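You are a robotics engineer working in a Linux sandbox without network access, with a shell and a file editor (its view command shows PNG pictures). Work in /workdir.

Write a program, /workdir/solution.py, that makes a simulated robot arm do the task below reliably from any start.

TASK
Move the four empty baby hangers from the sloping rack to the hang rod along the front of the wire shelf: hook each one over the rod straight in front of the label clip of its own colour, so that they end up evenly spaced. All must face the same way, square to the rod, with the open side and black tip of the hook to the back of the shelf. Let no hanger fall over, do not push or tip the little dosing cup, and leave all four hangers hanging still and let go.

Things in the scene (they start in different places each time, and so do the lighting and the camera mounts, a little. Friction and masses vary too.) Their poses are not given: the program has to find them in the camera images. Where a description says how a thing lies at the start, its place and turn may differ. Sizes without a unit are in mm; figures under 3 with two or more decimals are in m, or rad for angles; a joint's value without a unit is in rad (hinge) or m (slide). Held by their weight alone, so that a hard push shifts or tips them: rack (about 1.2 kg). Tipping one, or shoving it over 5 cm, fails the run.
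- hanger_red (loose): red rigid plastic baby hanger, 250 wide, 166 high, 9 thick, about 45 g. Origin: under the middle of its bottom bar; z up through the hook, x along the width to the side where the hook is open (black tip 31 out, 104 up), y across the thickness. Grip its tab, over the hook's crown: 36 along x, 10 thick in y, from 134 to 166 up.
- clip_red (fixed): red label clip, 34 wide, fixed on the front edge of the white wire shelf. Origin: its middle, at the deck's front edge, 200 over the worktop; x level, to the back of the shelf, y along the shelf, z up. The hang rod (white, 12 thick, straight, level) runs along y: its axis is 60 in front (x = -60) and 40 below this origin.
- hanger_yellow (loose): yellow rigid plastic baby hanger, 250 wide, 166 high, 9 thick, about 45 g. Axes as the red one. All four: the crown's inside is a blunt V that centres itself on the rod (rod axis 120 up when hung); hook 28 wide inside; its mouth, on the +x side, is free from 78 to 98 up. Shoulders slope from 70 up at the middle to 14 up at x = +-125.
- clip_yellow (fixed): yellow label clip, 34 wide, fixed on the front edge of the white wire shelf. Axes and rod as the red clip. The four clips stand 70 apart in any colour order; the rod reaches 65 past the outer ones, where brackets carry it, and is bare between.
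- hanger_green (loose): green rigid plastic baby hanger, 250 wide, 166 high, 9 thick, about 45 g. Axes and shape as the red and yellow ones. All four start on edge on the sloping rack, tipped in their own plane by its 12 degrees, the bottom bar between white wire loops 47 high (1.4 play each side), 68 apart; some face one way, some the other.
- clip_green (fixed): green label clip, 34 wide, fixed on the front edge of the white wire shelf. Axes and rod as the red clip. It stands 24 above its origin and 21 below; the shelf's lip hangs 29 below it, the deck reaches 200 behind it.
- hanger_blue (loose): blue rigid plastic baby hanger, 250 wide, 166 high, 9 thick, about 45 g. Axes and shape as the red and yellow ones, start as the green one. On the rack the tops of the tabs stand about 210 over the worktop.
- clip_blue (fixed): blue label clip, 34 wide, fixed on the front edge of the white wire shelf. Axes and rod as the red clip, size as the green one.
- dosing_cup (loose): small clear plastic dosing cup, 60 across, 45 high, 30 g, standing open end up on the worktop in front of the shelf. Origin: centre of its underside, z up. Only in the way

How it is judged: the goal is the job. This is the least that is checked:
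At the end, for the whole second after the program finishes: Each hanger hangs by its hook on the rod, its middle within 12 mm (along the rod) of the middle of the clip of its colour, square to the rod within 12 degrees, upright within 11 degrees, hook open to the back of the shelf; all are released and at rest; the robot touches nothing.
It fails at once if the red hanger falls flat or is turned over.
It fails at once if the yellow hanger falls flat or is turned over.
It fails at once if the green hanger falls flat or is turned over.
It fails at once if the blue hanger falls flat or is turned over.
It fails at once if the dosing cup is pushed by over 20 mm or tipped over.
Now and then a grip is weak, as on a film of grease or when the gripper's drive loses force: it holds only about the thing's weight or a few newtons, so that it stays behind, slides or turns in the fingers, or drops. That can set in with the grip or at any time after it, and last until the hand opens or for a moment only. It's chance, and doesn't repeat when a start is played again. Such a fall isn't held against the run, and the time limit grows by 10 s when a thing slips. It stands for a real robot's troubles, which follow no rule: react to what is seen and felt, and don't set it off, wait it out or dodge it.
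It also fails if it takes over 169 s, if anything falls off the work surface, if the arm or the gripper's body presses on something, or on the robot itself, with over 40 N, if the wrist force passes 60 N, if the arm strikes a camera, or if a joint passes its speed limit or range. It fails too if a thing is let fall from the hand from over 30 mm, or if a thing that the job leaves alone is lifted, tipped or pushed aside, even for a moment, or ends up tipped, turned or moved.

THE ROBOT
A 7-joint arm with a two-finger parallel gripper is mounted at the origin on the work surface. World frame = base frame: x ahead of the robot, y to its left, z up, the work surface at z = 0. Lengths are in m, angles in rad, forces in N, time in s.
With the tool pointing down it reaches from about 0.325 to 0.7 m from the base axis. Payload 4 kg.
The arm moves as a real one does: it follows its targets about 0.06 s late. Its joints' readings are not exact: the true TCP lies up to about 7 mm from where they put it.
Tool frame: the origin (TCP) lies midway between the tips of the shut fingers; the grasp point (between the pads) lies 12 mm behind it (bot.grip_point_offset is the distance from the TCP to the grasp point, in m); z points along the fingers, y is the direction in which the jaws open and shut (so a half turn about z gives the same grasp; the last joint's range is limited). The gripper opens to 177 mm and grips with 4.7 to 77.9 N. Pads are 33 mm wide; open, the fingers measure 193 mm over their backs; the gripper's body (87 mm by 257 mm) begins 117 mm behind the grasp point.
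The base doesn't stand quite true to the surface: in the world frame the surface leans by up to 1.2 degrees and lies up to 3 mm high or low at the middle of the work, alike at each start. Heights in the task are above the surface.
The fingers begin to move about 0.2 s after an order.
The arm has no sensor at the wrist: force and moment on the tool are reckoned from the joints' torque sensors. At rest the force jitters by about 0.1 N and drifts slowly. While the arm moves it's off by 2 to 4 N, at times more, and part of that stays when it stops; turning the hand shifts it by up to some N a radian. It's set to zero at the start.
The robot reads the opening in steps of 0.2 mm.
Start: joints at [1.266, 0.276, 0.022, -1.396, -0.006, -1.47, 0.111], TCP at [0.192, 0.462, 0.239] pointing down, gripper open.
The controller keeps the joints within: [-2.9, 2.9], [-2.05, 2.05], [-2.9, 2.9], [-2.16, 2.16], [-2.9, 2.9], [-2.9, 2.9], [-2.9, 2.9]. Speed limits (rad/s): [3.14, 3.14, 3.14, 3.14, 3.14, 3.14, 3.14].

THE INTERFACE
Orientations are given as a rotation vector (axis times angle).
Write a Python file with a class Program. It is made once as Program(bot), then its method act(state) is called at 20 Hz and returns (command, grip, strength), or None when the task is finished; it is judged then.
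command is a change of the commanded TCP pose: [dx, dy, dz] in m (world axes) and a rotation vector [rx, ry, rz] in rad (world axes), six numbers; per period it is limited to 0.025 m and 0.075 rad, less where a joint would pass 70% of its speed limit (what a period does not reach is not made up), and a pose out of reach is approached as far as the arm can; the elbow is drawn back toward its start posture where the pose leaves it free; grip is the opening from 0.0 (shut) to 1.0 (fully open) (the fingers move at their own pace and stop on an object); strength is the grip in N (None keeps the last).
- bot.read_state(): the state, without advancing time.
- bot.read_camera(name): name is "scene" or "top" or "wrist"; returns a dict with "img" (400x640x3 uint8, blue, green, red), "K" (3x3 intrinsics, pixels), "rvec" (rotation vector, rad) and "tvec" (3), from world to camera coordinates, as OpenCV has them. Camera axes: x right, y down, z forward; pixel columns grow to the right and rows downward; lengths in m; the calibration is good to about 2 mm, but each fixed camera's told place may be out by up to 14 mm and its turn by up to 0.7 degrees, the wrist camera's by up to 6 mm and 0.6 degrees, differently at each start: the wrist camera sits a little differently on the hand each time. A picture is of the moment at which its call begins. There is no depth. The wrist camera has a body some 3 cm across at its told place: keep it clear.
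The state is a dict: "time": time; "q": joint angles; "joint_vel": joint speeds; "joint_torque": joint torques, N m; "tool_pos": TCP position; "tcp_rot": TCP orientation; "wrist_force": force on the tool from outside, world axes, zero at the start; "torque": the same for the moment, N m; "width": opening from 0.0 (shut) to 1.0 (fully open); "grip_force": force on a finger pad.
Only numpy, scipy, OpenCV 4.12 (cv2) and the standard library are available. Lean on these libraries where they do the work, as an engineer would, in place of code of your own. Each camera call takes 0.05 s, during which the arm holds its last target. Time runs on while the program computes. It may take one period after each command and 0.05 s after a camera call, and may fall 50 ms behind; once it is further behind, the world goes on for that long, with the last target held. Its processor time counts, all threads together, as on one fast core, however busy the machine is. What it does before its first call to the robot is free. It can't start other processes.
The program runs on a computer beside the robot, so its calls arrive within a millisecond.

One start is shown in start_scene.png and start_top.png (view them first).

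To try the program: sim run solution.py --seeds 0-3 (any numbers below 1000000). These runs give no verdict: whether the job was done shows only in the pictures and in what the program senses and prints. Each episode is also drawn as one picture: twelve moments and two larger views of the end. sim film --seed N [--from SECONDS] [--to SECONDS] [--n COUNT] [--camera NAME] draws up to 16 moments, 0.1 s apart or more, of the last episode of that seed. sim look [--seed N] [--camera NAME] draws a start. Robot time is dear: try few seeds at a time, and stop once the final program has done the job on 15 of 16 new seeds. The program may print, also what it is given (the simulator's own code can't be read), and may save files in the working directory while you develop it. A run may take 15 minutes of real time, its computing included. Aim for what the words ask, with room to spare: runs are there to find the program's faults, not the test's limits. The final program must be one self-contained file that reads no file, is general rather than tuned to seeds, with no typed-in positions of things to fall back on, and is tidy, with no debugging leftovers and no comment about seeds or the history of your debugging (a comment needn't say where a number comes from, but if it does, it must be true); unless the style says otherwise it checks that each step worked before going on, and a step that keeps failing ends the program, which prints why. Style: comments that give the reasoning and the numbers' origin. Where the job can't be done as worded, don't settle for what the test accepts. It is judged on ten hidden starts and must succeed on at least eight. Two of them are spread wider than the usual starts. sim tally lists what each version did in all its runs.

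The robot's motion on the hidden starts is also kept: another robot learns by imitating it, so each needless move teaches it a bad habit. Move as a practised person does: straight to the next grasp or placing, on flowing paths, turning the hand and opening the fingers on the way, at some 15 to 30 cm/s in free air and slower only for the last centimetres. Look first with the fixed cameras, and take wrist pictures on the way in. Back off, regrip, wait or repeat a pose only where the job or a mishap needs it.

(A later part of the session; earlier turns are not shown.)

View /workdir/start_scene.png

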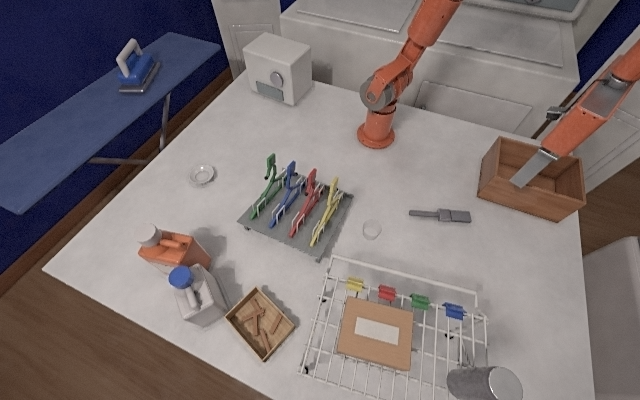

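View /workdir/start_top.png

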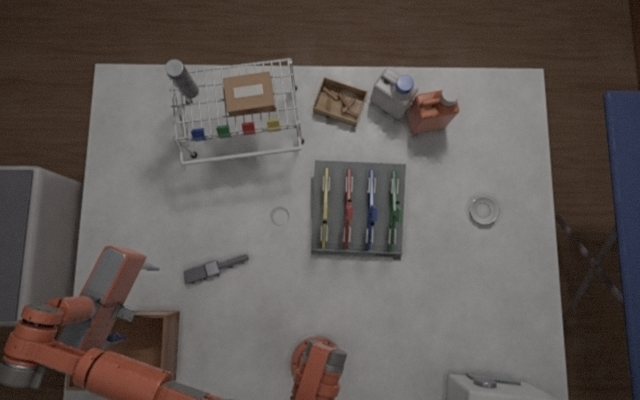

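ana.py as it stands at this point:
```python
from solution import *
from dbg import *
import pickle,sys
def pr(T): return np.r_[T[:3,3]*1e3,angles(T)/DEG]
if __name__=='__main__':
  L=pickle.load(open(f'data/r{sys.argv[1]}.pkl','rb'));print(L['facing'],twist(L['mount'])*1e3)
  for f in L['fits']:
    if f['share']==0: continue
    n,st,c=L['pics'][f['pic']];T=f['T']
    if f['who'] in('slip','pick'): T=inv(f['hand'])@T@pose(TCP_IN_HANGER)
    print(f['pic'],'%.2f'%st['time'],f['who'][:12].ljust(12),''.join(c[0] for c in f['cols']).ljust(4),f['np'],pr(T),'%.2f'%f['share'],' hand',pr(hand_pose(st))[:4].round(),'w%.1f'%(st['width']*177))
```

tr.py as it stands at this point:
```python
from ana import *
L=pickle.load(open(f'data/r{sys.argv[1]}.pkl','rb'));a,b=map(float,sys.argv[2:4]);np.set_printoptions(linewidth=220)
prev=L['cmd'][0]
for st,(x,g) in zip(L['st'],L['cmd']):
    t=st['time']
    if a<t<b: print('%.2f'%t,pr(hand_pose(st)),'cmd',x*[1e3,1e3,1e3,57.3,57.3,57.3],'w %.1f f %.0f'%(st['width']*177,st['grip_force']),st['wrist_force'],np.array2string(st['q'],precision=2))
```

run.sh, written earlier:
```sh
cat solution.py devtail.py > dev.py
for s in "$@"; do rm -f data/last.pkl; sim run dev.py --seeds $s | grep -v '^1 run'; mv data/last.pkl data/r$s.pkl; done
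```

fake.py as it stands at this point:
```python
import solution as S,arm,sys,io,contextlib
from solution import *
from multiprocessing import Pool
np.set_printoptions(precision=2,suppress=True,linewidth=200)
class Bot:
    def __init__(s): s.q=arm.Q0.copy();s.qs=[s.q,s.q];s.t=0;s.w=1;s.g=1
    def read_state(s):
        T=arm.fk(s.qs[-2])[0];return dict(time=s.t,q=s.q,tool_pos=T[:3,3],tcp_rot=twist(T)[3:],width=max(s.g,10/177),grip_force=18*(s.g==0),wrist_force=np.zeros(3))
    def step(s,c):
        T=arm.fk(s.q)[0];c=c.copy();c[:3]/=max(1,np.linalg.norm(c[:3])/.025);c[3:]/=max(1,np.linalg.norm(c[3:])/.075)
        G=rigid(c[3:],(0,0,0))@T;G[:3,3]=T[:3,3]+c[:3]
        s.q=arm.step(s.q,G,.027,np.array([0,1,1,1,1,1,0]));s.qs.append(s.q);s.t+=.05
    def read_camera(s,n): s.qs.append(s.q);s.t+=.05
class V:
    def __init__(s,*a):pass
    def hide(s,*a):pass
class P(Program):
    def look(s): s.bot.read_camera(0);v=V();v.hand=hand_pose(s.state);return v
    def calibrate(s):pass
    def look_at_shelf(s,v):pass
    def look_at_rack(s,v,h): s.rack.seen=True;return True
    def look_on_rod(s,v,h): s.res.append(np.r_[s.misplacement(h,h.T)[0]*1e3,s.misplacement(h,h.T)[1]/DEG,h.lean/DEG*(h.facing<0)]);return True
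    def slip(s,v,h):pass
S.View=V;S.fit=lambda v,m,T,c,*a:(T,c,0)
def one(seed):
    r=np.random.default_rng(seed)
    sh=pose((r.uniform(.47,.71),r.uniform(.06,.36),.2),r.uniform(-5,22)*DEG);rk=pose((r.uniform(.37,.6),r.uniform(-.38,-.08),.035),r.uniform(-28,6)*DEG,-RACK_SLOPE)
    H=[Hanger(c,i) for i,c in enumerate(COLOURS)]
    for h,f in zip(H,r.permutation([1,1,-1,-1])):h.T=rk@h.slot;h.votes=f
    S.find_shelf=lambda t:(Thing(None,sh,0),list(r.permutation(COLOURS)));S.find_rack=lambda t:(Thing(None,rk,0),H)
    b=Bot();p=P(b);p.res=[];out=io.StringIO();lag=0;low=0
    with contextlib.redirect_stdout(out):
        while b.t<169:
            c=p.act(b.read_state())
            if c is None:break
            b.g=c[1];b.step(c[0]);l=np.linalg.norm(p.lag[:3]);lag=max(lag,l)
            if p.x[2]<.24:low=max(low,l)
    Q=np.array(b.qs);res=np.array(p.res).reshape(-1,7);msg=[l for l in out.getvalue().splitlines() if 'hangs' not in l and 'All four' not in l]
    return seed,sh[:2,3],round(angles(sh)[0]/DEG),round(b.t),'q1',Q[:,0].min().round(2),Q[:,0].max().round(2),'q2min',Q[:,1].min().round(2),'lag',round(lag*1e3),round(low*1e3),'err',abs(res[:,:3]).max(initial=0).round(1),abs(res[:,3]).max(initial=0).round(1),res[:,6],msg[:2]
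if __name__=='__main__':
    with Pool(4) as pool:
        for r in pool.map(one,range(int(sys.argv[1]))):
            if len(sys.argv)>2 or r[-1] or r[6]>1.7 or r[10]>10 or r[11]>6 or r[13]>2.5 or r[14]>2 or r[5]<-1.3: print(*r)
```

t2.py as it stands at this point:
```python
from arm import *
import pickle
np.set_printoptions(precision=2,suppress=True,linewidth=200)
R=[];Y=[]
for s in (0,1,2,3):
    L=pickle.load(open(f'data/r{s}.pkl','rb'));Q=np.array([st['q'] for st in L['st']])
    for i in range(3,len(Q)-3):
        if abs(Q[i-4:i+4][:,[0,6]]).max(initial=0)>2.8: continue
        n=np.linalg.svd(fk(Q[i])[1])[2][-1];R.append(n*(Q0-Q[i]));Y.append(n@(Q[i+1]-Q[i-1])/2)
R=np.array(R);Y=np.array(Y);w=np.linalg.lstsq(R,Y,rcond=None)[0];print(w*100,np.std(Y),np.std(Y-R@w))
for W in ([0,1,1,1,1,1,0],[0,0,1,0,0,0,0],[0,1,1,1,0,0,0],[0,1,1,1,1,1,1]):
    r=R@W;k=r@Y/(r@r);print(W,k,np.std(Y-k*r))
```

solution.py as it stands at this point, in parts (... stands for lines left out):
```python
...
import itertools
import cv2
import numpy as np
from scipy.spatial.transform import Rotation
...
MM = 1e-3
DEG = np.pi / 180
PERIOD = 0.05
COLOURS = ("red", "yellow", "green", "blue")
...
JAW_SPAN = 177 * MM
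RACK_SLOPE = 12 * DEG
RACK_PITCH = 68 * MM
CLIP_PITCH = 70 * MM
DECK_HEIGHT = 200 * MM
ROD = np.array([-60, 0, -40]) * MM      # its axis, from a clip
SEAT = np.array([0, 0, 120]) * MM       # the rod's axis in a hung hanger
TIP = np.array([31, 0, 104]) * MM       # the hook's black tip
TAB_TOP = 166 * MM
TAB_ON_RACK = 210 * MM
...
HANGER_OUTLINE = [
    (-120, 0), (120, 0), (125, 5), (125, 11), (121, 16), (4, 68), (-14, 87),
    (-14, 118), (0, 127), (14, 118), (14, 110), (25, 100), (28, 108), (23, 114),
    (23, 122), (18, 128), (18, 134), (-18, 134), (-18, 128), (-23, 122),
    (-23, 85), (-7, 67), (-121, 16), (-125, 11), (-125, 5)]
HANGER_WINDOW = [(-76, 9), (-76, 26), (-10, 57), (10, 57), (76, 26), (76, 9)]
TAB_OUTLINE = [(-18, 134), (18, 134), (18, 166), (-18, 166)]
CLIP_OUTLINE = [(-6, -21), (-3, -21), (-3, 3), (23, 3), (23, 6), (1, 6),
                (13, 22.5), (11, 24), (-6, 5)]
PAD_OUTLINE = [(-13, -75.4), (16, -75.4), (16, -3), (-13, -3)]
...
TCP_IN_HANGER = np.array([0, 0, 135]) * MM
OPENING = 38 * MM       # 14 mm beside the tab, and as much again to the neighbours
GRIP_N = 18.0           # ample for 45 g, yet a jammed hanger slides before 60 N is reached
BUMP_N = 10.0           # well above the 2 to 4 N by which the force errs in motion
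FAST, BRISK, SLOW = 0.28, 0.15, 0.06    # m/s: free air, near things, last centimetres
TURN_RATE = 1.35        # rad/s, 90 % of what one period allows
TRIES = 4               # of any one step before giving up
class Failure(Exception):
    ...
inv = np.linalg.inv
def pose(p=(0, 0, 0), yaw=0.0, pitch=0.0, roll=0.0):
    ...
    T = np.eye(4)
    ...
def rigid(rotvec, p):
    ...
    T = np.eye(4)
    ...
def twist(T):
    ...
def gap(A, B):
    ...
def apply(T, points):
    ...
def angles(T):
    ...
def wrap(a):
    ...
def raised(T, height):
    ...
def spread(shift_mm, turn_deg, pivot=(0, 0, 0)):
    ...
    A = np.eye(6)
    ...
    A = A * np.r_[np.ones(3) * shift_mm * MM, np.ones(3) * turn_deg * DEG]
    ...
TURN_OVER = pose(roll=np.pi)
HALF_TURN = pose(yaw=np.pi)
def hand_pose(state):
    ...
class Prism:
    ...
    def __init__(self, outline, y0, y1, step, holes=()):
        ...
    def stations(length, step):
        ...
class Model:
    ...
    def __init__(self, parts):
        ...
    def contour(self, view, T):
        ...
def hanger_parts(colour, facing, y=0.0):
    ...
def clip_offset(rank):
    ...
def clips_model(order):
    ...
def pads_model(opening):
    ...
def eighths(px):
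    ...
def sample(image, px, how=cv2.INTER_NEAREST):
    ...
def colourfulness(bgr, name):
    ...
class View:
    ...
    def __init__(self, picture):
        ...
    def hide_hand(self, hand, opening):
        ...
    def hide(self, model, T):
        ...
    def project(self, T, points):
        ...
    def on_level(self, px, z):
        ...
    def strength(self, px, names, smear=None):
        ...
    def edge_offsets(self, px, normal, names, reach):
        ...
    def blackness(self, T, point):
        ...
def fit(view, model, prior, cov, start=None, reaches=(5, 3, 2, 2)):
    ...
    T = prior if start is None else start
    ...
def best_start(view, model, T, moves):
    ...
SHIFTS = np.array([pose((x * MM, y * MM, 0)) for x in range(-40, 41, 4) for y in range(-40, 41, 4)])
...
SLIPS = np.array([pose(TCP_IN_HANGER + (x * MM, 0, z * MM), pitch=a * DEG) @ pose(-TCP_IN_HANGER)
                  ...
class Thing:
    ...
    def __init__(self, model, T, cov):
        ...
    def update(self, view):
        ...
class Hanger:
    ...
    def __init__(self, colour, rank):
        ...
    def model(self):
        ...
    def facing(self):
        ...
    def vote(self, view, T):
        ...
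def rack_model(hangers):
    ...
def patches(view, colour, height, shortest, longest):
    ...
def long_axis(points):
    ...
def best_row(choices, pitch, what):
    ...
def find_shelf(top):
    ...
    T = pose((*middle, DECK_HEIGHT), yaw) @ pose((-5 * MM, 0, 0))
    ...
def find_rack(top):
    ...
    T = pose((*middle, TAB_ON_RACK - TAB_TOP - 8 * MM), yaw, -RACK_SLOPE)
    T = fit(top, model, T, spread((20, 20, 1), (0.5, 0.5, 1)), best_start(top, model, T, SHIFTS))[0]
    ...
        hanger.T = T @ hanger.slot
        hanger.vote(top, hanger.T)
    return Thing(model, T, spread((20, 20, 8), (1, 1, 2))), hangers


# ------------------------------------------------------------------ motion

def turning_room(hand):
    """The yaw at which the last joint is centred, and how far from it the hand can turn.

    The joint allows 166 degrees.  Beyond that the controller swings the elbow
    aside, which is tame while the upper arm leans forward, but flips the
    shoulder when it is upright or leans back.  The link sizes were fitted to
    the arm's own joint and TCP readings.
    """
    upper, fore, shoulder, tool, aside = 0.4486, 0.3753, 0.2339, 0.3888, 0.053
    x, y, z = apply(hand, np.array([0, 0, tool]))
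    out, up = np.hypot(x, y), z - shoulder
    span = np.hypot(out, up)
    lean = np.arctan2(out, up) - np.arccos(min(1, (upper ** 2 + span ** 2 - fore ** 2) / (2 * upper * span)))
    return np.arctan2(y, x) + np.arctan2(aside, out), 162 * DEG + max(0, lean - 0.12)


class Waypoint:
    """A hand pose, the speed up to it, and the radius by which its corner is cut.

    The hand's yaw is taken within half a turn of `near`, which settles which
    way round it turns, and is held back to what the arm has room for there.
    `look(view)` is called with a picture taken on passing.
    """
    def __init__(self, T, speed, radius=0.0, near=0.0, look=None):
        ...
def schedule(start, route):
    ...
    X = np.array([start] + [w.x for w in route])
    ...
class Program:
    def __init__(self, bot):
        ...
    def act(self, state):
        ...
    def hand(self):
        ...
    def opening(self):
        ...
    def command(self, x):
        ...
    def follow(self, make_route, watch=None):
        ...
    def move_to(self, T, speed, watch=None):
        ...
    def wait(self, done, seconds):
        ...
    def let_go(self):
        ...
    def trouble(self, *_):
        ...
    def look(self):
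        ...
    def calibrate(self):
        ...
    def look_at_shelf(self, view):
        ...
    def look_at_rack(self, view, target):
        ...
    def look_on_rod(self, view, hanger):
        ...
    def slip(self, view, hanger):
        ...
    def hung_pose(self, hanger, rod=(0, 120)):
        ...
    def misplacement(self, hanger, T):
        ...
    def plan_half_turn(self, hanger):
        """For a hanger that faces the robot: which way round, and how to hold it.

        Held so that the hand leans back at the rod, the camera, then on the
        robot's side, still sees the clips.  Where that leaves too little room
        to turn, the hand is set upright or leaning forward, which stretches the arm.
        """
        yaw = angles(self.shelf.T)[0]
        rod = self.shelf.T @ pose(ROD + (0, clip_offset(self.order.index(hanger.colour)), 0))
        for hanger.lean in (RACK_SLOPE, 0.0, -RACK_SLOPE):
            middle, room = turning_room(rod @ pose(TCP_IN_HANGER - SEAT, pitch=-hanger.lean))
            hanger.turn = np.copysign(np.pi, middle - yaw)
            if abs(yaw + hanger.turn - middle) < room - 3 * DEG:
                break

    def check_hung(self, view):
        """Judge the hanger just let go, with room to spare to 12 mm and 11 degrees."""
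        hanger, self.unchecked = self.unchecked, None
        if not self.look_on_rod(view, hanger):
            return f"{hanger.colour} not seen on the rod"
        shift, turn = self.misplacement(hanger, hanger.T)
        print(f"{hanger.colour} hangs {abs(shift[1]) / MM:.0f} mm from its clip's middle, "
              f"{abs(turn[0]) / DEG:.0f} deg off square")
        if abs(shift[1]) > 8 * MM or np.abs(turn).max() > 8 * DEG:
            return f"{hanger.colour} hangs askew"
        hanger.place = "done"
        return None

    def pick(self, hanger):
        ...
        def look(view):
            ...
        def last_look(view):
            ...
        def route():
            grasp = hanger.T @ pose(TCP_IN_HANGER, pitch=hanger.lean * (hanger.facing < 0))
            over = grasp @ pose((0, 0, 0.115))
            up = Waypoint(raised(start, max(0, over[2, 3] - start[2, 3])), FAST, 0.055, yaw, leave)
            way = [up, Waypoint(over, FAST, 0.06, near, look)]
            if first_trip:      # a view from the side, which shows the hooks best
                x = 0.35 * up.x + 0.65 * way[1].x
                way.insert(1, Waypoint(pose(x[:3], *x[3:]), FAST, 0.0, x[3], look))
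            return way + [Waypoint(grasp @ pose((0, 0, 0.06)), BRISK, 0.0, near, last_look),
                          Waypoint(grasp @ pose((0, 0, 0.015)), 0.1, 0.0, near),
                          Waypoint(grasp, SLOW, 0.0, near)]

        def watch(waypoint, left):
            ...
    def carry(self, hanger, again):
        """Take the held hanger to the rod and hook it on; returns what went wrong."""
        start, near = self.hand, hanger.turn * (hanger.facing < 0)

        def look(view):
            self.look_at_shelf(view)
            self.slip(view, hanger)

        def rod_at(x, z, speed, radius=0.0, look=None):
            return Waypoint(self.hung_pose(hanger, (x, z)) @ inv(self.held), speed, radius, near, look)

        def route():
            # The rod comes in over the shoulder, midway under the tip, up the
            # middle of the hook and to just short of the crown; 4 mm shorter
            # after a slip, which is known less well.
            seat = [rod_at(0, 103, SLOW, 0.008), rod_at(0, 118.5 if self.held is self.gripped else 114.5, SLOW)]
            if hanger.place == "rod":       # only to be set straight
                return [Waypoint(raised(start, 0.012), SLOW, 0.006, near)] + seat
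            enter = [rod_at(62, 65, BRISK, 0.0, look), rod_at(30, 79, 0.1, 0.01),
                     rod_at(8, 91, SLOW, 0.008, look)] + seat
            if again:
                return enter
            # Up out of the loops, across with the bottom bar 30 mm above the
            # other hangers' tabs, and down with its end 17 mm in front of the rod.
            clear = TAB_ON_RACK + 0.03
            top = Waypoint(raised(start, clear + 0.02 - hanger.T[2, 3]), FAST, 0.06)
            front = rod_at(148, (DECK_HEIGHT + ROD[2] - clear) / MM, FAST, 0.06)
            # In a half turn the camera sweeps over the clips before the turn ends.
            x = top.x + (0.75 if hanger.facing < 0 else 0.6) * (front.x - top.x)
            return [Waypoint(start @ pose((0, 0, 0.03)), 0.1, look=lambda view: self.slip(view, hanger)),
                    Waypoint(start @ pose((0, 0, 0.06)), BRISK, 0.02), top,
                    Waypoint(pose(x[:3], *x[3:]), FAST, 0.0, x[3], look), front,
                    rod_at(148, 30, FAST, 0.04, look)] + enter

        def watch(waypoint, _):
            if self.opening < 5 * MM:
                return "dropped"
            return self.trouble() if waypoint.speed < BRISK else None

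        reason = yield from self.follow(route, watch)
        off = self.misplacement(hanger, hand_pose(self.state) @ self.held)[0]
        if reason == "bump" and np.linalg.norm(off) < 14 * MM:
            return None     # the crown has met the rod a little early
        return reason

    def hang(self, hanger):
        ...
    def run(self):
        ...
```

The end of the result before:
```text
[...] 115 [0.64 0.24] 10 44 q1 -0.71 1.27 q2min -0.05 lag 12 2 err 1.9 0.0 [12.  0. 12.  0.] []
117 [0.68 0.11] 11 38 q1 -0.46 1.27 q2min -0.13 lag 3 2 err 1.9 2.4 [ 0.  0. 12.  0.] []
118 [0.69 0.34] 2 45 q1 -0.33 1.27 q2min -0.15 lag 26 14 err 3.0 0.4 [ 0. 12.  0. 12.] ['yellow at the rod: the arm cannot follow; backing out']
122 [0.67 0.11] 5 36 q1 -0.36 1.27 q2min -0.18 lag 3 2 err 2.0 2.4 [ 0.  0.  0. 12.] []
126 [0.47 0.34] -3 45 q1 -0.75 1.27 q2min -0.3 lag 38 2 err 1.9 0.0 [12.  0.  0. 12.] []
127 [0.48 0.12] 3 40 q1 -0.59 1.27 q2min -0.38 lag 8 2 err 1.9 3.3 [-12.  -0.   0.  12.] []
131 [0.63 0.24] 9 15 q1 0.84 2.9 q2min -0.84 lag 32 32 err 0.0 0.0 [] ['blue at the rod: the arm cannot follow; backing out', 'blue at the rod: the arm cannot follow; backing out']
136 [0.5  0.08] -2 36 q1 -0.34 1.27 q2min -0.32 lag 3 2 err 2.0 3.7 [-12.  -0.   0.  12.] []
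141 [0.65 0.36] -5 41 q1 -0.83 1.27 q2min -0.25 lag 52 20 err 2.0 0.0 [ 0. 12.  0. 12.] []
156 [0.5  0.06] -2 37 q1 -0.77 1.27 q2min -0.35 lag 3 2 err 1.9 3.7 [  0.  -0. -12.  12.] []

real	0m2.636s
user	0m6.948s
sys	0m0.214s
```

```bash
cd /workdir; cat > t2.py <<'E'
import fake,sys
from fake import *
orig=Bot.step
def st(s,c):
    orig(s,c);T=arm.fk(s.q)[0]@TURN_OVER;log.append((s.t,s.q.copy(),np.r_[T[:3,3],angles(T)[:2]/DEG],np.linalg.norm(c[:3])))
Bot.step=st
oc=P.command
def cm(s,x): r=oc(s,x);lags.append(np.linalg.norm(s.lag[:3]));return r
P.command=cm
for seed in (35,97,126,131,65):
    log=[];lags=[];one(seed);k=np.argmax(np.array(lags)>.01);print(seed)
    for i in range(max(0,k-40),k+10,5):print('  %.1f'%log[i][0],log[i][1],log[i][2],round(lags[i]*1e3))
E
python3 t2.py
```

```text
35
  33.3 [-0.62  0.71  0.01 -0.81 -0.01 -1.63 -0.12] [  0.51  -0.43   0.21 -27.89   0.  ] 2
  33.5 [-0.62  0.7   0.02 -0.87 -0.01 -1.57 -0.12] [  0.51  -0.43   0.18 -27.93   0.  ] 1
  33.8 [-0.63  0.7   0.03 -0.91 -0.02 -1.53 -0.12] [  0.51  -0.43   0.17 -27.95   0.  ] 1
  34.0 [-0.63  0.7   0.04 -0.92 -0.03 -1.52 -0.11] [  0.52  -0.43   0.17 -27.96   0.  ] 1
  34.3 [-0.64  0.7   0.06 -0.91 -0.04 -1.53 -0.11] [  0.52  -0.43   0.17 -27.96   0.  ] 1
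  34.6 [-0.65  0.7   0.07 -0.86 -0.05 -1.59 -0.1 ] [  0.51  -0.43   0.19 -27.97  -0.  ] 1
  34.9 [-0.66  0.71  0.11 -0.7  -0.07 -1.74 -0.09] [  0.52  -0.43   0.25 -27.97  -0.  ] 2
  35.1 [-0.65  0.78  0.19 -0.36 -0.15 -2.01 -0.1 ] [  0.51  -0.43   0.31 -27.66   0.01] 2
  35.4 [-0.68  0.81  0.66 -0.18 -0.58 -2.19 -0.15] [  0.51  -0.42   0.34 -23.17   0.36] 20
  35.6 [-0.72  0.62  0.59 -0.5  -0.39 -2.1  -0.34] [ 0.5  -0.36  0.37 -4.43  1.29] 22
97
  22.6 [-0.43  0.74 -0.13 -0.76  0.09 -1.65 -0.49] [ 0.57 -0.36  0.21 -2.22  0.03] 2
  22.8 [-0.44  0.73 -0.11 -0.83  0.07 -1.58 -0.48] [ 0.57 -0.36  0.19 -2.4   0.02] 1
  23.1 [-0.45  0.73 -0.09 -0.88  0.06 -1.54 -0.47] [ 0.57 -0.36  0.17 -2.5   0.01] 1
  23.3 [-0.46  0.72 -0.06 -0.89  0.04 -1.53 -0.46] [ 0.57 -0.36  0.17 -2.55  0.01] 1
  23.6 [-0.47  0.72 -0.04 -0.89  0.02 -1.53 -0.45] [ 0.57 -0.36  0.17 -2.58  0.  ] 1
  23.9 [-0.48  0.71 -0.01 -0.85  0.01 -1.58 -0.44] [ 0.57 -0.36  0.19 -2.6   0.  ] 1
  24.2 [-0.5   0.71  0.03 -0.72 -0.02 -1.71 -0.43] [ 0.57 -0.36  0.23 -2.61  0.  ] 2
  24.4 [-0.51  0.77  0.11 -0.43 -0.08 -1.94 -0.42] [ 0.57 -0.36  0.3  -2.53  0.  ] 2
  24.7 [-0.54  0.82  0.49 -0.19 -0.43 -2.15 -0.43] [ 0.56 -0.35  0.33 -0.24  0.45] 11
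  24.9 [-0.55  0.67  0.57 -0.41 -0.42 -2.12 -0.58] [ 0.55 -0.3   0.37 15.82  1.34] 28
126
  37.0 [-0.61  0.73  0.02 -0.76 -0.01 -1.65 -0.16] [  0.53  -0.42   0.21 -24.48   0.  ] 2
  37.2 [-0.61  0.72  0.03 -0.83 -0.02 -1.59 -0.16] [  0.53  -0.42   0.19 -24.5    0.  ] 1
  37.5 [-0.61  0.72  0.04 -0.87 -0.02 -1.55 -0.16] [  0.53  -0.42   0.17 -24.5    0.  ] 1
  37.7 [-0.62  0.72  0.05 -0.88 -0.03 -1.54 -0.16] [  0.53  -0.42   0.17 -24.5    0.  ] 1
  38.0 [-0.63  0.72  0.06 -0.88 -0.04 -1.54 -0.15] [  0.53  -0.42   0.17 -24.5    0.  ] 1
  38.2 [-0.63  0.72  0.08 -0.84 -0.05 -1.59 -0.15] [  0.53  -0.42   0.19 -24.51  -0.  ] 1
  38.5 [-0.64  0.72  0.11 -0.69 -0.08 -1.73 -0.14] [  0.53  -0.42   0.23 -24.51  -0.  ] 2
  38.8 [-0.64  0.79  0.19 -0.38 -0.14 -1.98 -0.14] [  0.53  -0.42   0.3  -24.43   0.  ] 2
  39.0 [-0.68  0.82  0.65 -0.21 -0.57 -2.15 -0.15] [  0.53  -0.42   0.33 -22.16   0.42] 20
  39.3 [-0.73  0.63  0.65 -0.5  -0.43 -2.1  -0.3 ] [ 0.5  -0.36  0.37 -5.96  1.26] 28
131
  6.0 [ 1.64 -0.32 -1.25 -1.3  -0.35 -1.77  0.17] [ 0.38 -0.15  0.39  6.5  -8.92] 2
  6.3 [ 1.83 -0.29 -1.28 -1.31 -0.34 -1.79  0.33] [ 0.39 -0.08  0.38  7.12 -7.  ] 1
  6.5 [ 2.12 -0.3  -1.34 -1.29 -0.36 -1.83  0.53] [ 0.4  -0.01  0.38  7.74 -5.07] 1
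  6.8 [ 2.5  -0.37 -1.42 -1.23 -0.43 -1.91  0.77] [ 0.41  0.07  0.38  8.49 -2.74] 1
  7.1 [ 2.75 -0.45 -1.46 -1.19 -0.5  -1.95  0.94] [ 0.42  0.14  0.36  9.07 -0.94] 1
  7.3 [ 2.81 -0.52 -1.45 -1.29 -0.55 -1.87  1.03] [ 0.43  0.17  0.31  9.34 -0.11] 2
  7.6 [ 2.83 -0.61 -1.47 -1.36 -0.62 -1.8   1.06] [ 0.45  0.17  0.26  9.36 -0.03] 2
  7.9 [ 2.89 -0.68 -1.5  -1.32 -0.7  -1.81  1.05] [ 0.49  0.18  0.24  9.37 -0.01] 1
  8.2 [ 2.9  -0.76 -1.5  -1.25 -0.8  -1.85  1.03] [ 0.53  0.16  0.23  6.75 -0.  ] 12
  8.4 [ 2.9  -0.8  -1.48 -1.23 -0.84 -1.87  1.04] [0.54 0.16 0.22 6.06 0.  ] 32
65
  0.8 [ 1.24  0.03 -0.1  -1.61 -0.02 -1.41  0.28] [ 0.23  0.35  0.27 49.34 -5.76] 2
  1.1 [ 1.21 -0.1  -0.15 -1.74 -0.08 -1.35  0.4 ] [ 0.26  0.29  0.27 38.45 -9.23] 1
  1.3 [ 1.16 -0.22 -0.18 -1.85 -0.15 -1.31  0.52] [  0.28   0.22   0.27  27.52 -12.73] 1
  1.6 [ 1.06 -0.33 -0.2  -1.95 -0.24 -1.28  0.66] [  0.31   0.15   0.27  14.37 -16.93] 0
  1.9 [ 0.96 -0.39 -0.22 -2.   -0.32 -1.25  0.75] [  0.34   0.08   0.27   3.54 -20.38] 0
  2.1 [ 0.87 -0.39 -0.26 -2.06 -0.39 -1.17  0.81] [  0.36   0.03   0.26  -5.32 -23.21] 1
  2.4 [ 0.83 -0.34 -0.31 -2.12 -0.41 -1.04  0.81] [  0.38   0.01   0.23  -7.48 -23.91] 2
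  2.7 [ 0.8  -0.27 -0.34 -2.16 -0.4  -0.92  0.79] [  0.4    0.01   0.2   -7.66 -24.04] 1
  2.9 [ 0.78 -0.23 -0.36 -2.16 -0.4  -0.84  0.77] [  0.42   0.01   0.19  -8.22 -25.27] 12
  3.2 [ 0.77 -0.22 -0.35 -2.16 -0.39 -0.82  0.77] [  0.42   0.01   0.19  -8.35 -25.53] 22
```

```bash
cd /workdir; python3 - <<'E'
s=open('solution.py').read()
def rep(a,b):
    global s
    assert a in s,a
    s=s.replace(a,b)
a=s.index('def turning_room');b=s.index('class Waypoint:')
s=s[:a]+'''# Link sizes, fitted to the arm's own joint and TCP readings.
SHOULDER, UPPER_ARM, FOREARM, TOOL, WRIST_ASIDE = 0.2339, 0.4486, 0.3753, 0.3888, 0.053
# From shoulder to wrist: the elbow's limit is met at 0.39, the arm is straight at 0.82.
SPAN_MIN, SPAN_MAX = 0.41, 0.78


def wrist(hand):
    """The wrist's place from the shoulder."""
    return apply(hand, np.array([0, 0, TOOL])) - (0, 0, SHOULDER)


def turning_room(hand):
    """The yaw at which the last joint is centred, and how far from it the hand can turn.

    The joint allows 166 degrees.  Beyond that the controller swings the elbow
    aside, which is tame while the upper arm leans forward, but flips the
    shoulder when it is upright or leans back.
    """
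    x, y, up = wrist(hand)
    out, span = np.hypot(x, y), np.linalg.norm((x, y, up))
    bend = np.arccos(min(1, (UPPER_ARM ** 2 + span ** 2 - FOREARM ** 2) / (2 * UPPER_ARM * span)))
    lean = np.arctan2(out, up) - bend
    return np.arctan2(y, x) + np.arctan2(WRIST_ASIDE, out), 162 * DEG + 1.5 * max(0, lean - 0.08)


'''+s[b:]
a=s.index('        for hanger.lean in');b=s.index('    def check_hung')
s=s[:a]+'''        for lean in np.array([12, 0, -6, -12]) * DEG:
            if lean < 0 and np.linalg.norm(wrist(hanger.T @ pose(TCP_IN_HANGER, pitch=lean))) < SPAN_MIN:
                break
            middle, room = turning_room(rod @ pose(TCP_IN_HANGER - SEAT, pitch=-lean))
            hanger.lean, hanger.turn = lean, np.copysign(np.pi, middle - yaw)
            if abs(yaw + hanger.turn - middle) < room - 3 * DEG:
                break

'''+s[b:]
rep('''            if first_trip:      # a view from the side, which shows the hooks best
                x = 0.35 * up.x + 0.65 * way[1].x
                way.insert(1, Waypoint(pose(x[:3], *x[3:]), FAST, 0.0, x[3], look))
''','''            if first_trip:
                # The long first sweep arcs round the base, since the shoulder
                # lags when the wrist cuts close to it.  It also gives a view of
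                # the rack from the side, which shows the hooks best.
                x = 0.4 * up.x + 0.6 * way[1].x
                x[:2] *= max(1, 0.46 / np.hypot(*x[:2]))
                way.insert(1, Waypoint(pose(x[:3], x[3]), FAST, 0.15, x[3], look))
''')
rep('''            top = Waypoint(raised(start, clear + 0.02 - hanger.T[2, 3]), FAST, 0.06)
''','''            lifted = raised(start, clear + 0.02 - hanger.T[2, 3])
            while np.linalg.norm(wrist(lifted)) > SPAN_MAX:     # draw in along the hanger's own plane
                lifted[:2, 3] -= 0.01 * hanger.T[:2, 0]
            top = Waypoint(lifted, FAST, 0.06)
''')
open('solution.py','w').write(s)
s=open('fake.py').read()
rep("    H=[Hanger","    if max(np.hypot(*apply(sh,np.array([-.06,.105,0]))[:2]),np.hypot(*apply(rk,np.array([0,-.102,.15]))[:2]))>.72 or np.hypot(*apply(rk,np.array([0,.102,.15]))[:2])<.35: return None\n    H=[Hanger")
rep("            if len(sys","            if r is None: continue\n            if len(sys")
rep("r[14]>2 ","r[14]>4.5 ")
rep("'q2min',Q[:,1].min().round(2)","'q3',abs(Q[:,2]).max().round(2)")
rep("or r[5]<-1.3","or r[5]<-1.3 or r[8]>1.25")
open('fake.py','w').write(s)
E
export OMP_NUM_THREADS=1; python3 fake.py 800
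```

```text
75 [0.52 0.11] 13 35 q1 -0.3 1.27 q3 0.62 lag 4 2 err 1.9 4.7 [ 0.  0. -6. 12.] []
136 [0.5  0.08] -2 36 q1 -0.34 1.27 q3 0.42 lag 3 2 err 2.0 5.1 [-6.  0.  0. 12.] []
246 [0.53 0.16] 16 37 q1 -0.3 1.27 q3 0.59 lag 3 2 err 1.9 4.9 [ 0.  0. 12.  0.] []
285 [0.48 0.13] 21 39 q1 -0.73 1.27 q3 0.67 lag 5 5 err 1.9 5.6 [-6. -0.  0.  0.] []
356 [0.54 0.18] 12 39 q1 -0.61 1.27 q3 0.57 lag 3 2 err 1.9 4.8 [ 0.  0. 12.  0.] []
529 [0.5  0.17] 21 36 q1 -0.25 1.27 q3 0.72 lag 4 2 err 1.9 5.2 [ 0.  0.  0. -6.] []
592 [0.49 0.08] 2 39 q1 -0.52 1.27 q3 0.62 lag 3 2 err 1.9 4.7 [  0.  12. -12.  -0.] []
596 [0.62 0.16] 15 37 q1 -0.34 1.27 q3 0.54 lag 3 2 err 1.9 4.6 [12.  0. 12.  0.] []
622 [0.51 0.08] 1 39 q1 -0.62 1.27 q3 0.66 lag 3 2 err 2.0 5.0 [ 0.  0. 12. -6.] []
663 [0.47 0.09] 15 38 q1 -0.78 1.27 q3 0.57 lag 11 10 err 2.0 3.9 [ -0. -12.  -6.   0.] []
669 [0.49 0.09] 20 41 q1 -0.45 1.27 q3 0.61 lag 4 2 err 1.9 9.2 [  0.   0.  -6. -12. -12. -12. -12.  -0.] []
712 [0.56 0.1 ] 3 39 q1 -0.38 1.27 q3 0.52 lag 3 2 err 1.9 4.7 [ 0. 12.  0.  0.] []
```

```bash
cd /workdir; python3 - <<'E'
s=open('solution.py').read()
a='''        off = self.misplacement(hanger, hand_pose(self.state) @ self.held)[0]
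'''
s=s.replace(a,'''        if not reason:      # the last degrees of a half turn can trail behind
            yield from self.wait(lambda: abs(self.lag[5]) < 1.5 * DEG, 1.0)
'''+a)
open('solution.py','w').write(s)
E
bash run.sh 3 2 0 11
```

```text
seed 3: ran (42.26 s, 0.06 s of it while the program computed)
  peaks (forces smoothed over 0.04 s; joint_speed as a share of its limit): {'wrist_N': 7.83, 'joint_speed': 0.64}
  printed:
    red hangs 1 mm from its clip's middle, 0 deg off square
    green hangs 0 mm from its clip's middle, 0 deg off square
    blue hangs 1 mm from its clip's middle, 0 deg off square
    yellow hangs 2 mm from its clip's middle, 0 deg off square
    All four hang on the rod.
seed 3 drawn, picture: /workdir/pics/film_18_3.png
seed 2: ran (45.11 s, 0.11 s of it while the program computed)
  peaks (forces smoothed over 0.04 s; joint_speed as a share of its limit): {'wrist_N': 26.07, 'joint_speed': 0.71}
  printed:
    blue hangs 1 mm from its clip's middle, 0 deg off square
    red hangs 0 mm from its clip's middle, 0 deg off square
    green hangs 0 mm from its clip's middle, 0 deg off square
    33.7 s, going for yellow: slipped
    yellow hangs 1 mm from its clip's middle, 0 deg off square
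    All four hang on the rod.
seed 2 drawn, picture: /workdir/pics/film_19_2.png
seed 0: ran (44.05 s, 0.05 s of it while the program computed)
  peaks (forces smoothed over 0.04 s; joint_speed as a share of its limit): {'wrist_N': 7.59, 'joint_speed': 0.67}
  printed:
    red hangs 1 mm from its clip's middle, 0 deg off square
    green hangs 0 mm from its clip's middle, 0 deg off square
    yellow hangs 2 mm from its clip's middle, 0 deg off square
    blue hangs 1 mm from its clip's middle, 0 deg off square
    All four hang on the rod.
seed 0 drawn, picture: /workdir/pics/film_20_0.png
seed 11: ran (40.96 s, 0.06 s of it while the program computed)
  peaks (forces smoothed over 0.04 s; joint_speed as a share of its limit): {'wrist_N': 21.55, 'joint_speed': 0.38}
  printed:
    red hangs 0 mm from its clip's middle, 0 deg off square
    green hangs 1 mm from its clip's middle, 0 deg off square
    yellow hangs 2 mm from its clip's middle, 1 deg off square
    blue hangs 1 mm from its clip's middle, 0 deg off square
    All four hang on the rod.
seed 11 drawn, picture: /workdir/pics/film_21_11.png
```

```bash
cd /workdir; cat > pk.py <<'E'
from ana import *
for s in sys.argv[1:]:
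    L=pickle.load(open(f'data/r{s}.pkl','rb'));F=np.array([st['wrist_force'] for st in L['st']]);t=np.array([st['time'] for st in L['st']])
    from scipy.ndimage import median_filter
    D=np.linalg.norm(F-median_filter(F,(31,1)),axis=1)
    print(s,{k:(v[0],round(v[1],1)) for k,v in L['facing'].items()},[(round(t[i],2),round(D[i])) for i in np.flatnonzero(D>9)])
E
python3 pk.py 3 2 0 11 | sed 's/np.float64//g'; python3 ana.py 2 | awk '$2>30 && $2<38'; python3 tr.py 2 32.4 35.2 | cut -c1-150
```

```text
3 {'red': (1, 3.2), 'green': (1, 5.6), 'blue': (-1, -4.8), 'yellow': (-1, -5.4)} [((2.36), 11), ((27.56), 14), ((38.01), 14)]
2 {'blue': (-1, -2.0), 'red': (1, 4.8), 'green': (1, 7.9), 'yellow': (-1, -7.0)} [((16.91), 9), ((33.56), 12), ((33.61), 20), ((33.66), 20), ((33.71), 21), ((33.76), 21), ((33.81), 20), ((33.86), 22), ((33.91), 23), ((33.96), 24), ((34.01), 24), ((34.06), 23), ((34.11), 22), ((34.16), 21), ((34.21), 16), ((40.76), 11)]
0 {'red': (1, 2.3), 'green': (1, 4.2), 'yellow': (-1, -3.5), 'blue': (-1, -5.2)} [((39.8), 11)]
11 {'red': (1, 3.3), 'green': (1, 5.9), 'yellow': (-1, -4.1), 'blue': (-1, -6.1)} [((6.71), 13), ((6.76), 9), ((17.91), 14), ((17.96), 16), ((18.01), 17), ((18.06), 18), ((18.11), 19), ((18.16), 21), ((18.21), 23), ((24.71), 12), ((27.26), 11), ((27.41), 10), ((27.51), 9), ((27.56), 9), ((27.61), 10), ((27.66), 10), ((27.71), 11)]
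30 30.71 update       y    2 [ 506.4 -141.3   36.8   -5.5  -12.8    0.4] 1.00  hand [ 470. -208.  277.   -4.] w38.0
30 30.71 look_at_rack y    2 [ 496.7 -243.    36.2   -5.6  -12.8    0.1] 1.00  hand [ 470. -208.  277.   -4.] w38.0
31 31.06 update       y    2 [ 506.1 -140.9   36.5   -5.3  -12.9    0.5] 0.97  hand [ 469. -238.  238.   -5.] w38.0
31 31.06 look_at_rack y    2 [ 497.  -242.3   35.5   -5.2  -12.9    0.7] 0.96  hand [ 469. -238.  238.   -5.] w38.0
32 32.21 pick         y    2 [  0.3  -0.2   0.7   0.2 -12.1   0.2] 0.97  hand [ 467. -241.  166.   -5.] w9.9
33 32.81 slip         y    2 [ -0.6  -0.2 -21.    0.2 -11.5   0.2] 1.00  hand [ 466. -241.  194.   -5.] w9.9
33 32.81 slip         y    2 [ -0.3  -0.2 -21.7   0.2 -11.3   0.2] 1.00  hand [ 466. -241.  194.   -5.] w9.9
34 34.61 look_at_rack y    2 [ 495.7 -240.7   35.2   -5.5  -12.7    1.3] 0.95  hand [ 468. -237.  257.   -5.] w38.0
35 34.91 look_at_rack y    2 [ 496.1 -241.3   35.1   -5.4  -12.5    0.6] 0.99  hand [ 466. -239.  234.   -5.] w38.0
36 36.01 pick         y    2 [ -0.   -0.3   0.    0.3 -11.9   0.2] 0.91  hand [ 467. -240.  167.   -5.] w9.9
37 36.61 slip         y    2 [ -0.8  -0.3  -0.7   0.3 -12.    0.2] 1.00  hand [ 466. -240.  193.   -5.] w9.9
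37 36.61 slip         y    2 [ -0.8  -0.3  -0.7   0.3 -12.    0.2] 1.00  hand [ 466. -240.  193.   -5.] w9.9
32.41 [ 466.6 -241.3  166.5   -5.1   -0.7    0.7] cmd [ 466.9 -241.2  169.5   -5.    -0.9    0.7] w 9.9 f 3 [-2.4 -1.4 -2. ] [-0.34  0.37 -0.07 -1.46 
32.46 [ 466.9 -241.3  167.    -5.1   -0.8    0.6] cmd [ 466.9 -241.2  171.5   -5.    -0.9    0.7] w 9.9 f 2 [-3.2 -1.  -0.8] [-0.34  0.37 -0.07 -1.46 
32.51 [ 466.9 -241.3  167.9   -5.1   -0.9    0.6] cmd [ 466.8 -241.2  174.5   -5.    -0.9    0.7] w 9.9 f 2 [-2.3 -2.1 -0.6] [-0.34  0.37 -0.06 -1.46 
32.56 [ 466.4 -241.2  169.6   -5.1   -0.8    0.6] cmd [ 466.8 -241.3  178.2   -5.    -0.9    0.7] w 9.9 f 2 [-3.3 -2.6 -1.5] [-0.34  0.37 -0.06 -1.46 
32.61 [ 466.  -241.   172.9   -5.1   -0.8    0.7] cmd [ 466.7 -241.3  182.6   -5.    -0.9    0.7] w 9.9 f 2 [-1.8 -2.7 -2.4] [-0.34  0.36 -0.06 -1.45 
32.66 [ 466.  -241.1  177.3   -5.1   -0.8    0.7] cmd [ 466.6 -241.4  187.7   -5.    -0.9    0.7] w 9.9 f 2 [ 0.4 -1.5 -3.2] [-0.35  0.36 -0.06 -1.45 
32.71 [ 466.3 -241.2  182.4   -5.1   -0.8    0.6] cmd [ 466.5 -241.4  193.4   -5.    -0.9    0.7] w 9.9 f 2 [-1.6 -0.5 -1. ] [-0.35  0.36 -0.06 -1.44 
32.76 [ 466.4 -241.4  188.    -5.1   -0.9    0.6] cmd [ 466.4 -241.5  203.3   -5.    -0.9    0.7] w 9.9 f 2 [-2.3 -1.3 -1.7] [-0.35  0.36 -0.05 -1.43 
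32.81 [ 466.4 -241.4  194.3   -5.    -0.9    0.6] cmd [ 466.3 -241.6  209.3   -5.    -0.9    0.7] w 9.9 f 2 [-0.5 -1.9 -4.1] [-0.35  0.35 -0.05 -1.41 
32.91 [ 466.6 -242.1  205.9   -5.1   -1.     0.6] cmd [ 466.3 -241.6  212.8   -5.    -0.9    0.7] w 3.3 f 0 [-1.5 -2.4 -1.6] [-0.35  0.35 -0.05 -1.39 
32.96 [ 466.2 -241.6  209.3   -5.    -0.9    0.6] cmd [ 466.3 -241.6  214.3   -5.    -0.9    0.7] w 1.1 f 0 [-2.7 -0.7 -1.7] [-0.36  0.34 -0.05 -1.38 
33.01 [ 466.3 -241.7  213.    -5.    -0.9    0.6] cmd [ 466.3 -241.6  214.3   -5.    -0.9    0.7] w 0.6 f 0 [-0.5 -1.3 -0.4] [-0.36  0.34 -0.04 -1.38 
33.06 [ 466.5 -241.9  214.7   -5.    -1.     0.6] cmd [ 466.3 -241.6  214.2   -5.    -0.9    0.7] w 0.6 f 0 [-0.6 -1.6  1.9] [-0.36  0.34 -0.04 -1.37 
33.11 [ 466.3 -241.8  214.8   -5.    -0.9    0.6] cmd [ 466.3 -241.6  214.1   -5.    -0.9    0.7] w 0.6 f 0 [-1.3 -1.9 -0.3] [-0.36  0.34 -0.04 -1.37 
33.16 [ 466.4 -241.7  214.7   -5.    -0.9    0.6] cmd [ 466.3 -241.6  213.7   -5.    -0.9    0.6] w 0.6 f 0 [-2.  -1.8 -0.8] [-0.36  0.34 -0.04 -1.37 
33.21 [ 466.5 -241.7  214.7   -5.    -0.9    0.6] cmd [ 466.3 -241.6  212.9   -5.1   -0.9    0.6] w 0.6 f 0 [-1.9 -2.1 -1. ] [-0.36  0.34 -0.04 -1.37 
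33.26 [ 466.6 -241.7  214.6   -5.    -0.9    0.6] cmd [ 466.4 -241.5  211.7   -5.1   -0.9    0.6] w 0.6 f 0 [-2.2 -2.5 -0.6] [-0.36  0.34 -0.04 -1.37 
33.31 [ 466.9 -241.9  214.3   -5.    -1.     0.6] cmd [ 466.4 -241.5  209.9   -5.1   -1.     0.6] w 0.6 f 0 [-1.5 -2.1 -0.1] [-0.36  0.34 -0.04 -1.37 
33.36 [ 467.  -241.9  212.8   -5.1   -1.     0.6] cmd [ 466.5 -241.5  207.7   -5.1   -1.     0.6] w 0.6 f 0 [-1.9 -1.3 -0.3] [-0.36  0.34 -0.03 -1.38 
33.41 [ 466.9 -241.7  210.7   -5.1   -1.     0.6] cmd [ 466.6 -241.4  205.1   -5.1   -1.1    0.6] w 0.6 f 0 [-1.5 -1.3 -2.6] [-0.36  0.34 -0.03 -1.38 
33.46 [ 466.8 -241.6  208.1   -5.1   -1.1    0.6] cmd [ 466.7 -241.3  202.4   -5.2   -1.2    0.6] w 0.6 f 0 [-1.5 -1.7 -0.8] [-0.36  0.34 -0.03 -1.39 
33.51 [ 466.7 -241.5  205.3   -5.1   -1.1    0.6] cmd [ 466.8 -241.3  199.9   -5.2   -1.2    0.5] w 0.6 f 0 [-0.4 -0.8  0.1] [-0.36  0.34 -0.03 -1.4  
33.56 [ 466.7 -241.5  203.1   -5.2   -1.2    0.5] cmd [ 466.9 -241.2  197.6   -5.2   -1.3    0.5] w 0.6 f 6 [-2.8 -0.7 11.8] [-0.36  0.34 -0.03 -1.4  
33.61 [ 466.7 -242.6  202.8   -5.2   -1.3    0.4] cmd [ 466.9 -241.2  197.6   -5.2   -1.3    0.5] w 0.6 f 9 [-3.2 -0.2 20.1] [-0.37  0.34 -0.03 -1.41 
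33.66 [ 466.5 -244.6  202.7   -5.2   -1.5    0.1] cmd [ 466.9 -241.2  197.6   -5.2   -1.3    0.5] w 0.6 f 11 [-4.3 -2.7 19.8] [-0.37  0.34 -0.03 -1.41
33.71 [ 466.4 -245.6  202.7   -5.3   -1.6    0.1] cmd [ 466.9 -241.2  197.6   -5.2   -1.3    0.5] w 0.6 f 10 [-3.2 -2.7 21.5] [-0.37  0.34 -0.03 -1.41
33.76 [ 466.2 -246.8  202.7   -5.4   -1.6    0. ] cmd [ 466.9 -241.2  197.6   -5.2   -1.3    0.5] w 0.6 f 10 [-2.1 -1.7 21.7] [-0.37  0.34 -0.03 -1.41
33.81 [ 466.1 -247.8  202.6   -5.5   -1.7   -0. ] cmd [ 466.9 -241.2  197.6   -5.2   -1.3    0.5] w 0.6 f 11 [-1.2 -0.4 20.4] [-0.37  0.34 -0.03 -1.41
33.86 [ 466.1 -247.8  202.6   -5.5   -1.7    0. ] cmd [ 466.9 -241.2  197.6   -5.2   -1.3    0.5] w 0.6 f 11 [-2.5 -1.5 22.2] [-0.37  0.34 -0.03 -1.41
33.91 [ 466.2 -247.4  202.4   -5.4   -1.7    0. ] cmd [ 466.9 -241.2  197.6   -5.2   -1.3    0.5] w 4.8 f 12 [-3.3 -1.4 23.7] [-0.37  0.34 -0.03 -1.41
33.96 [ 466.3 -246.7  202.2   -5.4   -1.7    0.1] cmd [ 466.9 -241.2  197.6   -5.2   -1.3    0.5] w 12.9 f 13 [-2.8 -2.2 24.7] [-0.37  0.34 -0.03 -1.4
34.01 [ 466.2 -246.8  202.1   -5.4   -1.6    0.1] cmd [ 466.9 -241.2  197.8   -5.2   -1.3    0.5] w 22.0 f 13 [-1.9 -4.  24.8] [-0.37  0.34 -0.03 -1.4
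34.06 [ 465.8 -247.1  201.8   -5.5   -1.6    0.1] cmd [ 466.9 -241.2  198.5   -5.2   -1.3    0.5] w 31.4 f 13 [-0.9 -2.  23.7] [-0.37  0.34 -0.03 -1.4
34.11 [ 465.6 -248.3  201.8   -5.7   -1.6   -0. ] cmd [ 466.9 -241.2  200.4   -5.2   -1.3    0.5] w 35.6 f 12 [-2.6 -6.6 22.3] [-0.37  0.34 -0.03 -1.4
34.16 [ 465.5 -248.8  201.8   -6.1   -1.6   -0.1] cmd [ 466.9 -241.2  204.1   -5.2   -1.3    0.5] w 37.1 f 12 [-4.8 -8.2 20.9] [-0.38  0.34 -0.03 -1.4
34.21 [ 465.4 -248.9  202.    -6.2   -1.6   -0.1] cmd [ 466.9 -241.2  209.9   -5.2   -1.3    0.5] w 37.6 f 8 [-4.3 -8.6 15. ] [-0.38  0.34 -0.03 -1.41
34.26 [ 465.  -247.2  202.6   -6.1   -1.4    0.1] cmd [ 466.8 -241.2  218.1   -5.2   -1.3    0.5] w 37.8 f 1 [ 0.5 -6.1 -0.9] [-0.38  0.34 -0.02 -1.41
34.31 [ 463.3 -239.6  204.4   -5.7   -0.7    0.9] cmd [ 466.8 -241.3  228.2   -5.2   -1.3    0.5] w 38.0 f 0 [-0.2 -2.9 -2.8] [-0.38  0.34 -0.02 -1.4 
34.36 [ 465.4 -233.7  210.5   -5.1   -0.5    1.2] cmd [ 466.7 -241.3  239.    -5.2   -1.2    0.5] w 38.0 f 0 [-2.8  0.7 -3.3] [-0.37  0.34 -0.01 -1.39
34.41 [ 467.2 -232.8  220.5   -4.9   -0.7    1.2] cmd [ 466.6 -241.4  249.1   -5.2   -1.2    0.6] w 38.0 f 0 [-0.5 -0.2 -2.8] [-0.38  0.33 -0.   -1.37
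34.46 [ 468.3 -234.2  232.    -5.    -0.9    1.1] cmd [ 466.4 -241.5  256.9   -5.2   -1.1    0.6] w 38.0 f 0 [ 0.7 -3.3 -1.8] [-0.38  0.33 -0.   -1.34
34.51 [ 468.5 -235.3  242.8   -5.    -1.     1.1] cmd [ 466.1 -241.7  261.4   -5.1   -1.1    0.6] w 38.0 f 0 [-1.7 -0.7  0.7] [-0.38  0.33  0.   -1.32
34.56 [ 468.4 -236.4  251.4   -5.    -1.1    1. ] cmd [ 465.9 -241.8  261.    -5.1   -1.     0.6] w 38.0 f 0 [-1.8 -2.3 -0.5] [-0.39  0.32  0.   -1.29
34.61 [ 468.1 -237.3  256.6   -5.    -1.1    0.9] cmd [ 465.5 -242.   254.6   -5.1   -0.9    0.8] w 38.0 f 0 [-1.6 -0.2  1. ] [-0.39  0.32  0.01 -1.28
34.71 [ 466.6 -237.8  257.6   -4.9   -0.9    1. ] cmd [ 465.2 -242.1  248.    -5.1   -0.8    0.9] w 38.0 f 0 [-1.5 -1.2 -0.6] [-0.39  0.32  0.01 -1.28
34.76 [ 466.2 -238.4  255.    -4.8   -0.9    0.9] cmd [ 465.1 -242.1  240.9   -5.1   -0.8    1. ] w 38.0 f 0 [-2.1 -1.2  0.6] [-0.39  0.32  0.01 -1.29
34.81 [ 465.8 -238.9  248.8   -4.8   -0.8    1. ] cmd [ 465.1 -242.   234.    -5.2   -0.8    1.1] w 38.0 f 0 [-0.5 -1.2 -0.1] [-0.39  0.32  0.01 -1.3 
34.86 [ 465.8 -238.8  241.5   -4.8   -0.8    1.1] cmd [ 465.1 -241.9  224.6   -5.2   -0.8    1.1] w 38.0 f 0 [ 0.2 -2.4 -0.8] [-0.39  0.33  0.01 -1.32
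34.91 [ 466.1 -238.8  234.2   -4.8   -0.8    1.2] cmd [ 465.4 -241.6  216.    -5.2   -0.7    1.1] w 38.0 f 0 [-0.2 -2.1  0.1] [-0.4   0.33  0.01 -1.33
35.01 [ 466.4 -239.2  223.1   -4.9   -0.8    1.3] cmd [ 465.6 -241.2  210.7   -5.2   -0.7    1. ] w 38.0 f 0 [-2.5 -1.8  1.4] [-0.4   0.33  0.   -1.36
35.06 [ 466.9 -239.9  217.2   -5.    -0.9    1.2] cmd [ 465.9 -240.9  205.6   -5.2   -0.6    0.9] w 38.0 f 0 [-0.9 -2.5 -1.4] [-0.39  0.34  0.   -1.37
35.11 [ 466.5 -239.6  210.8   -5.1   -0.7    1.2] cmd [ 466.1 -240.7  200.7   -5.2   -0.6    0.8] w 38.0 f 0 [-1.5 -0.5 -3. ] [-0.39  0.34  0.   -1.38
35.16 [ 466.3 -239.7  205.5   -5.1   -0.7    1.1] cmd [ 466.3 -240.5  195.8   -5.2   -0.6    0.7] w 38.0 f 0 [-1.6 -2.1 -0.9] [-0.39  0.34  0.   -1.39
```

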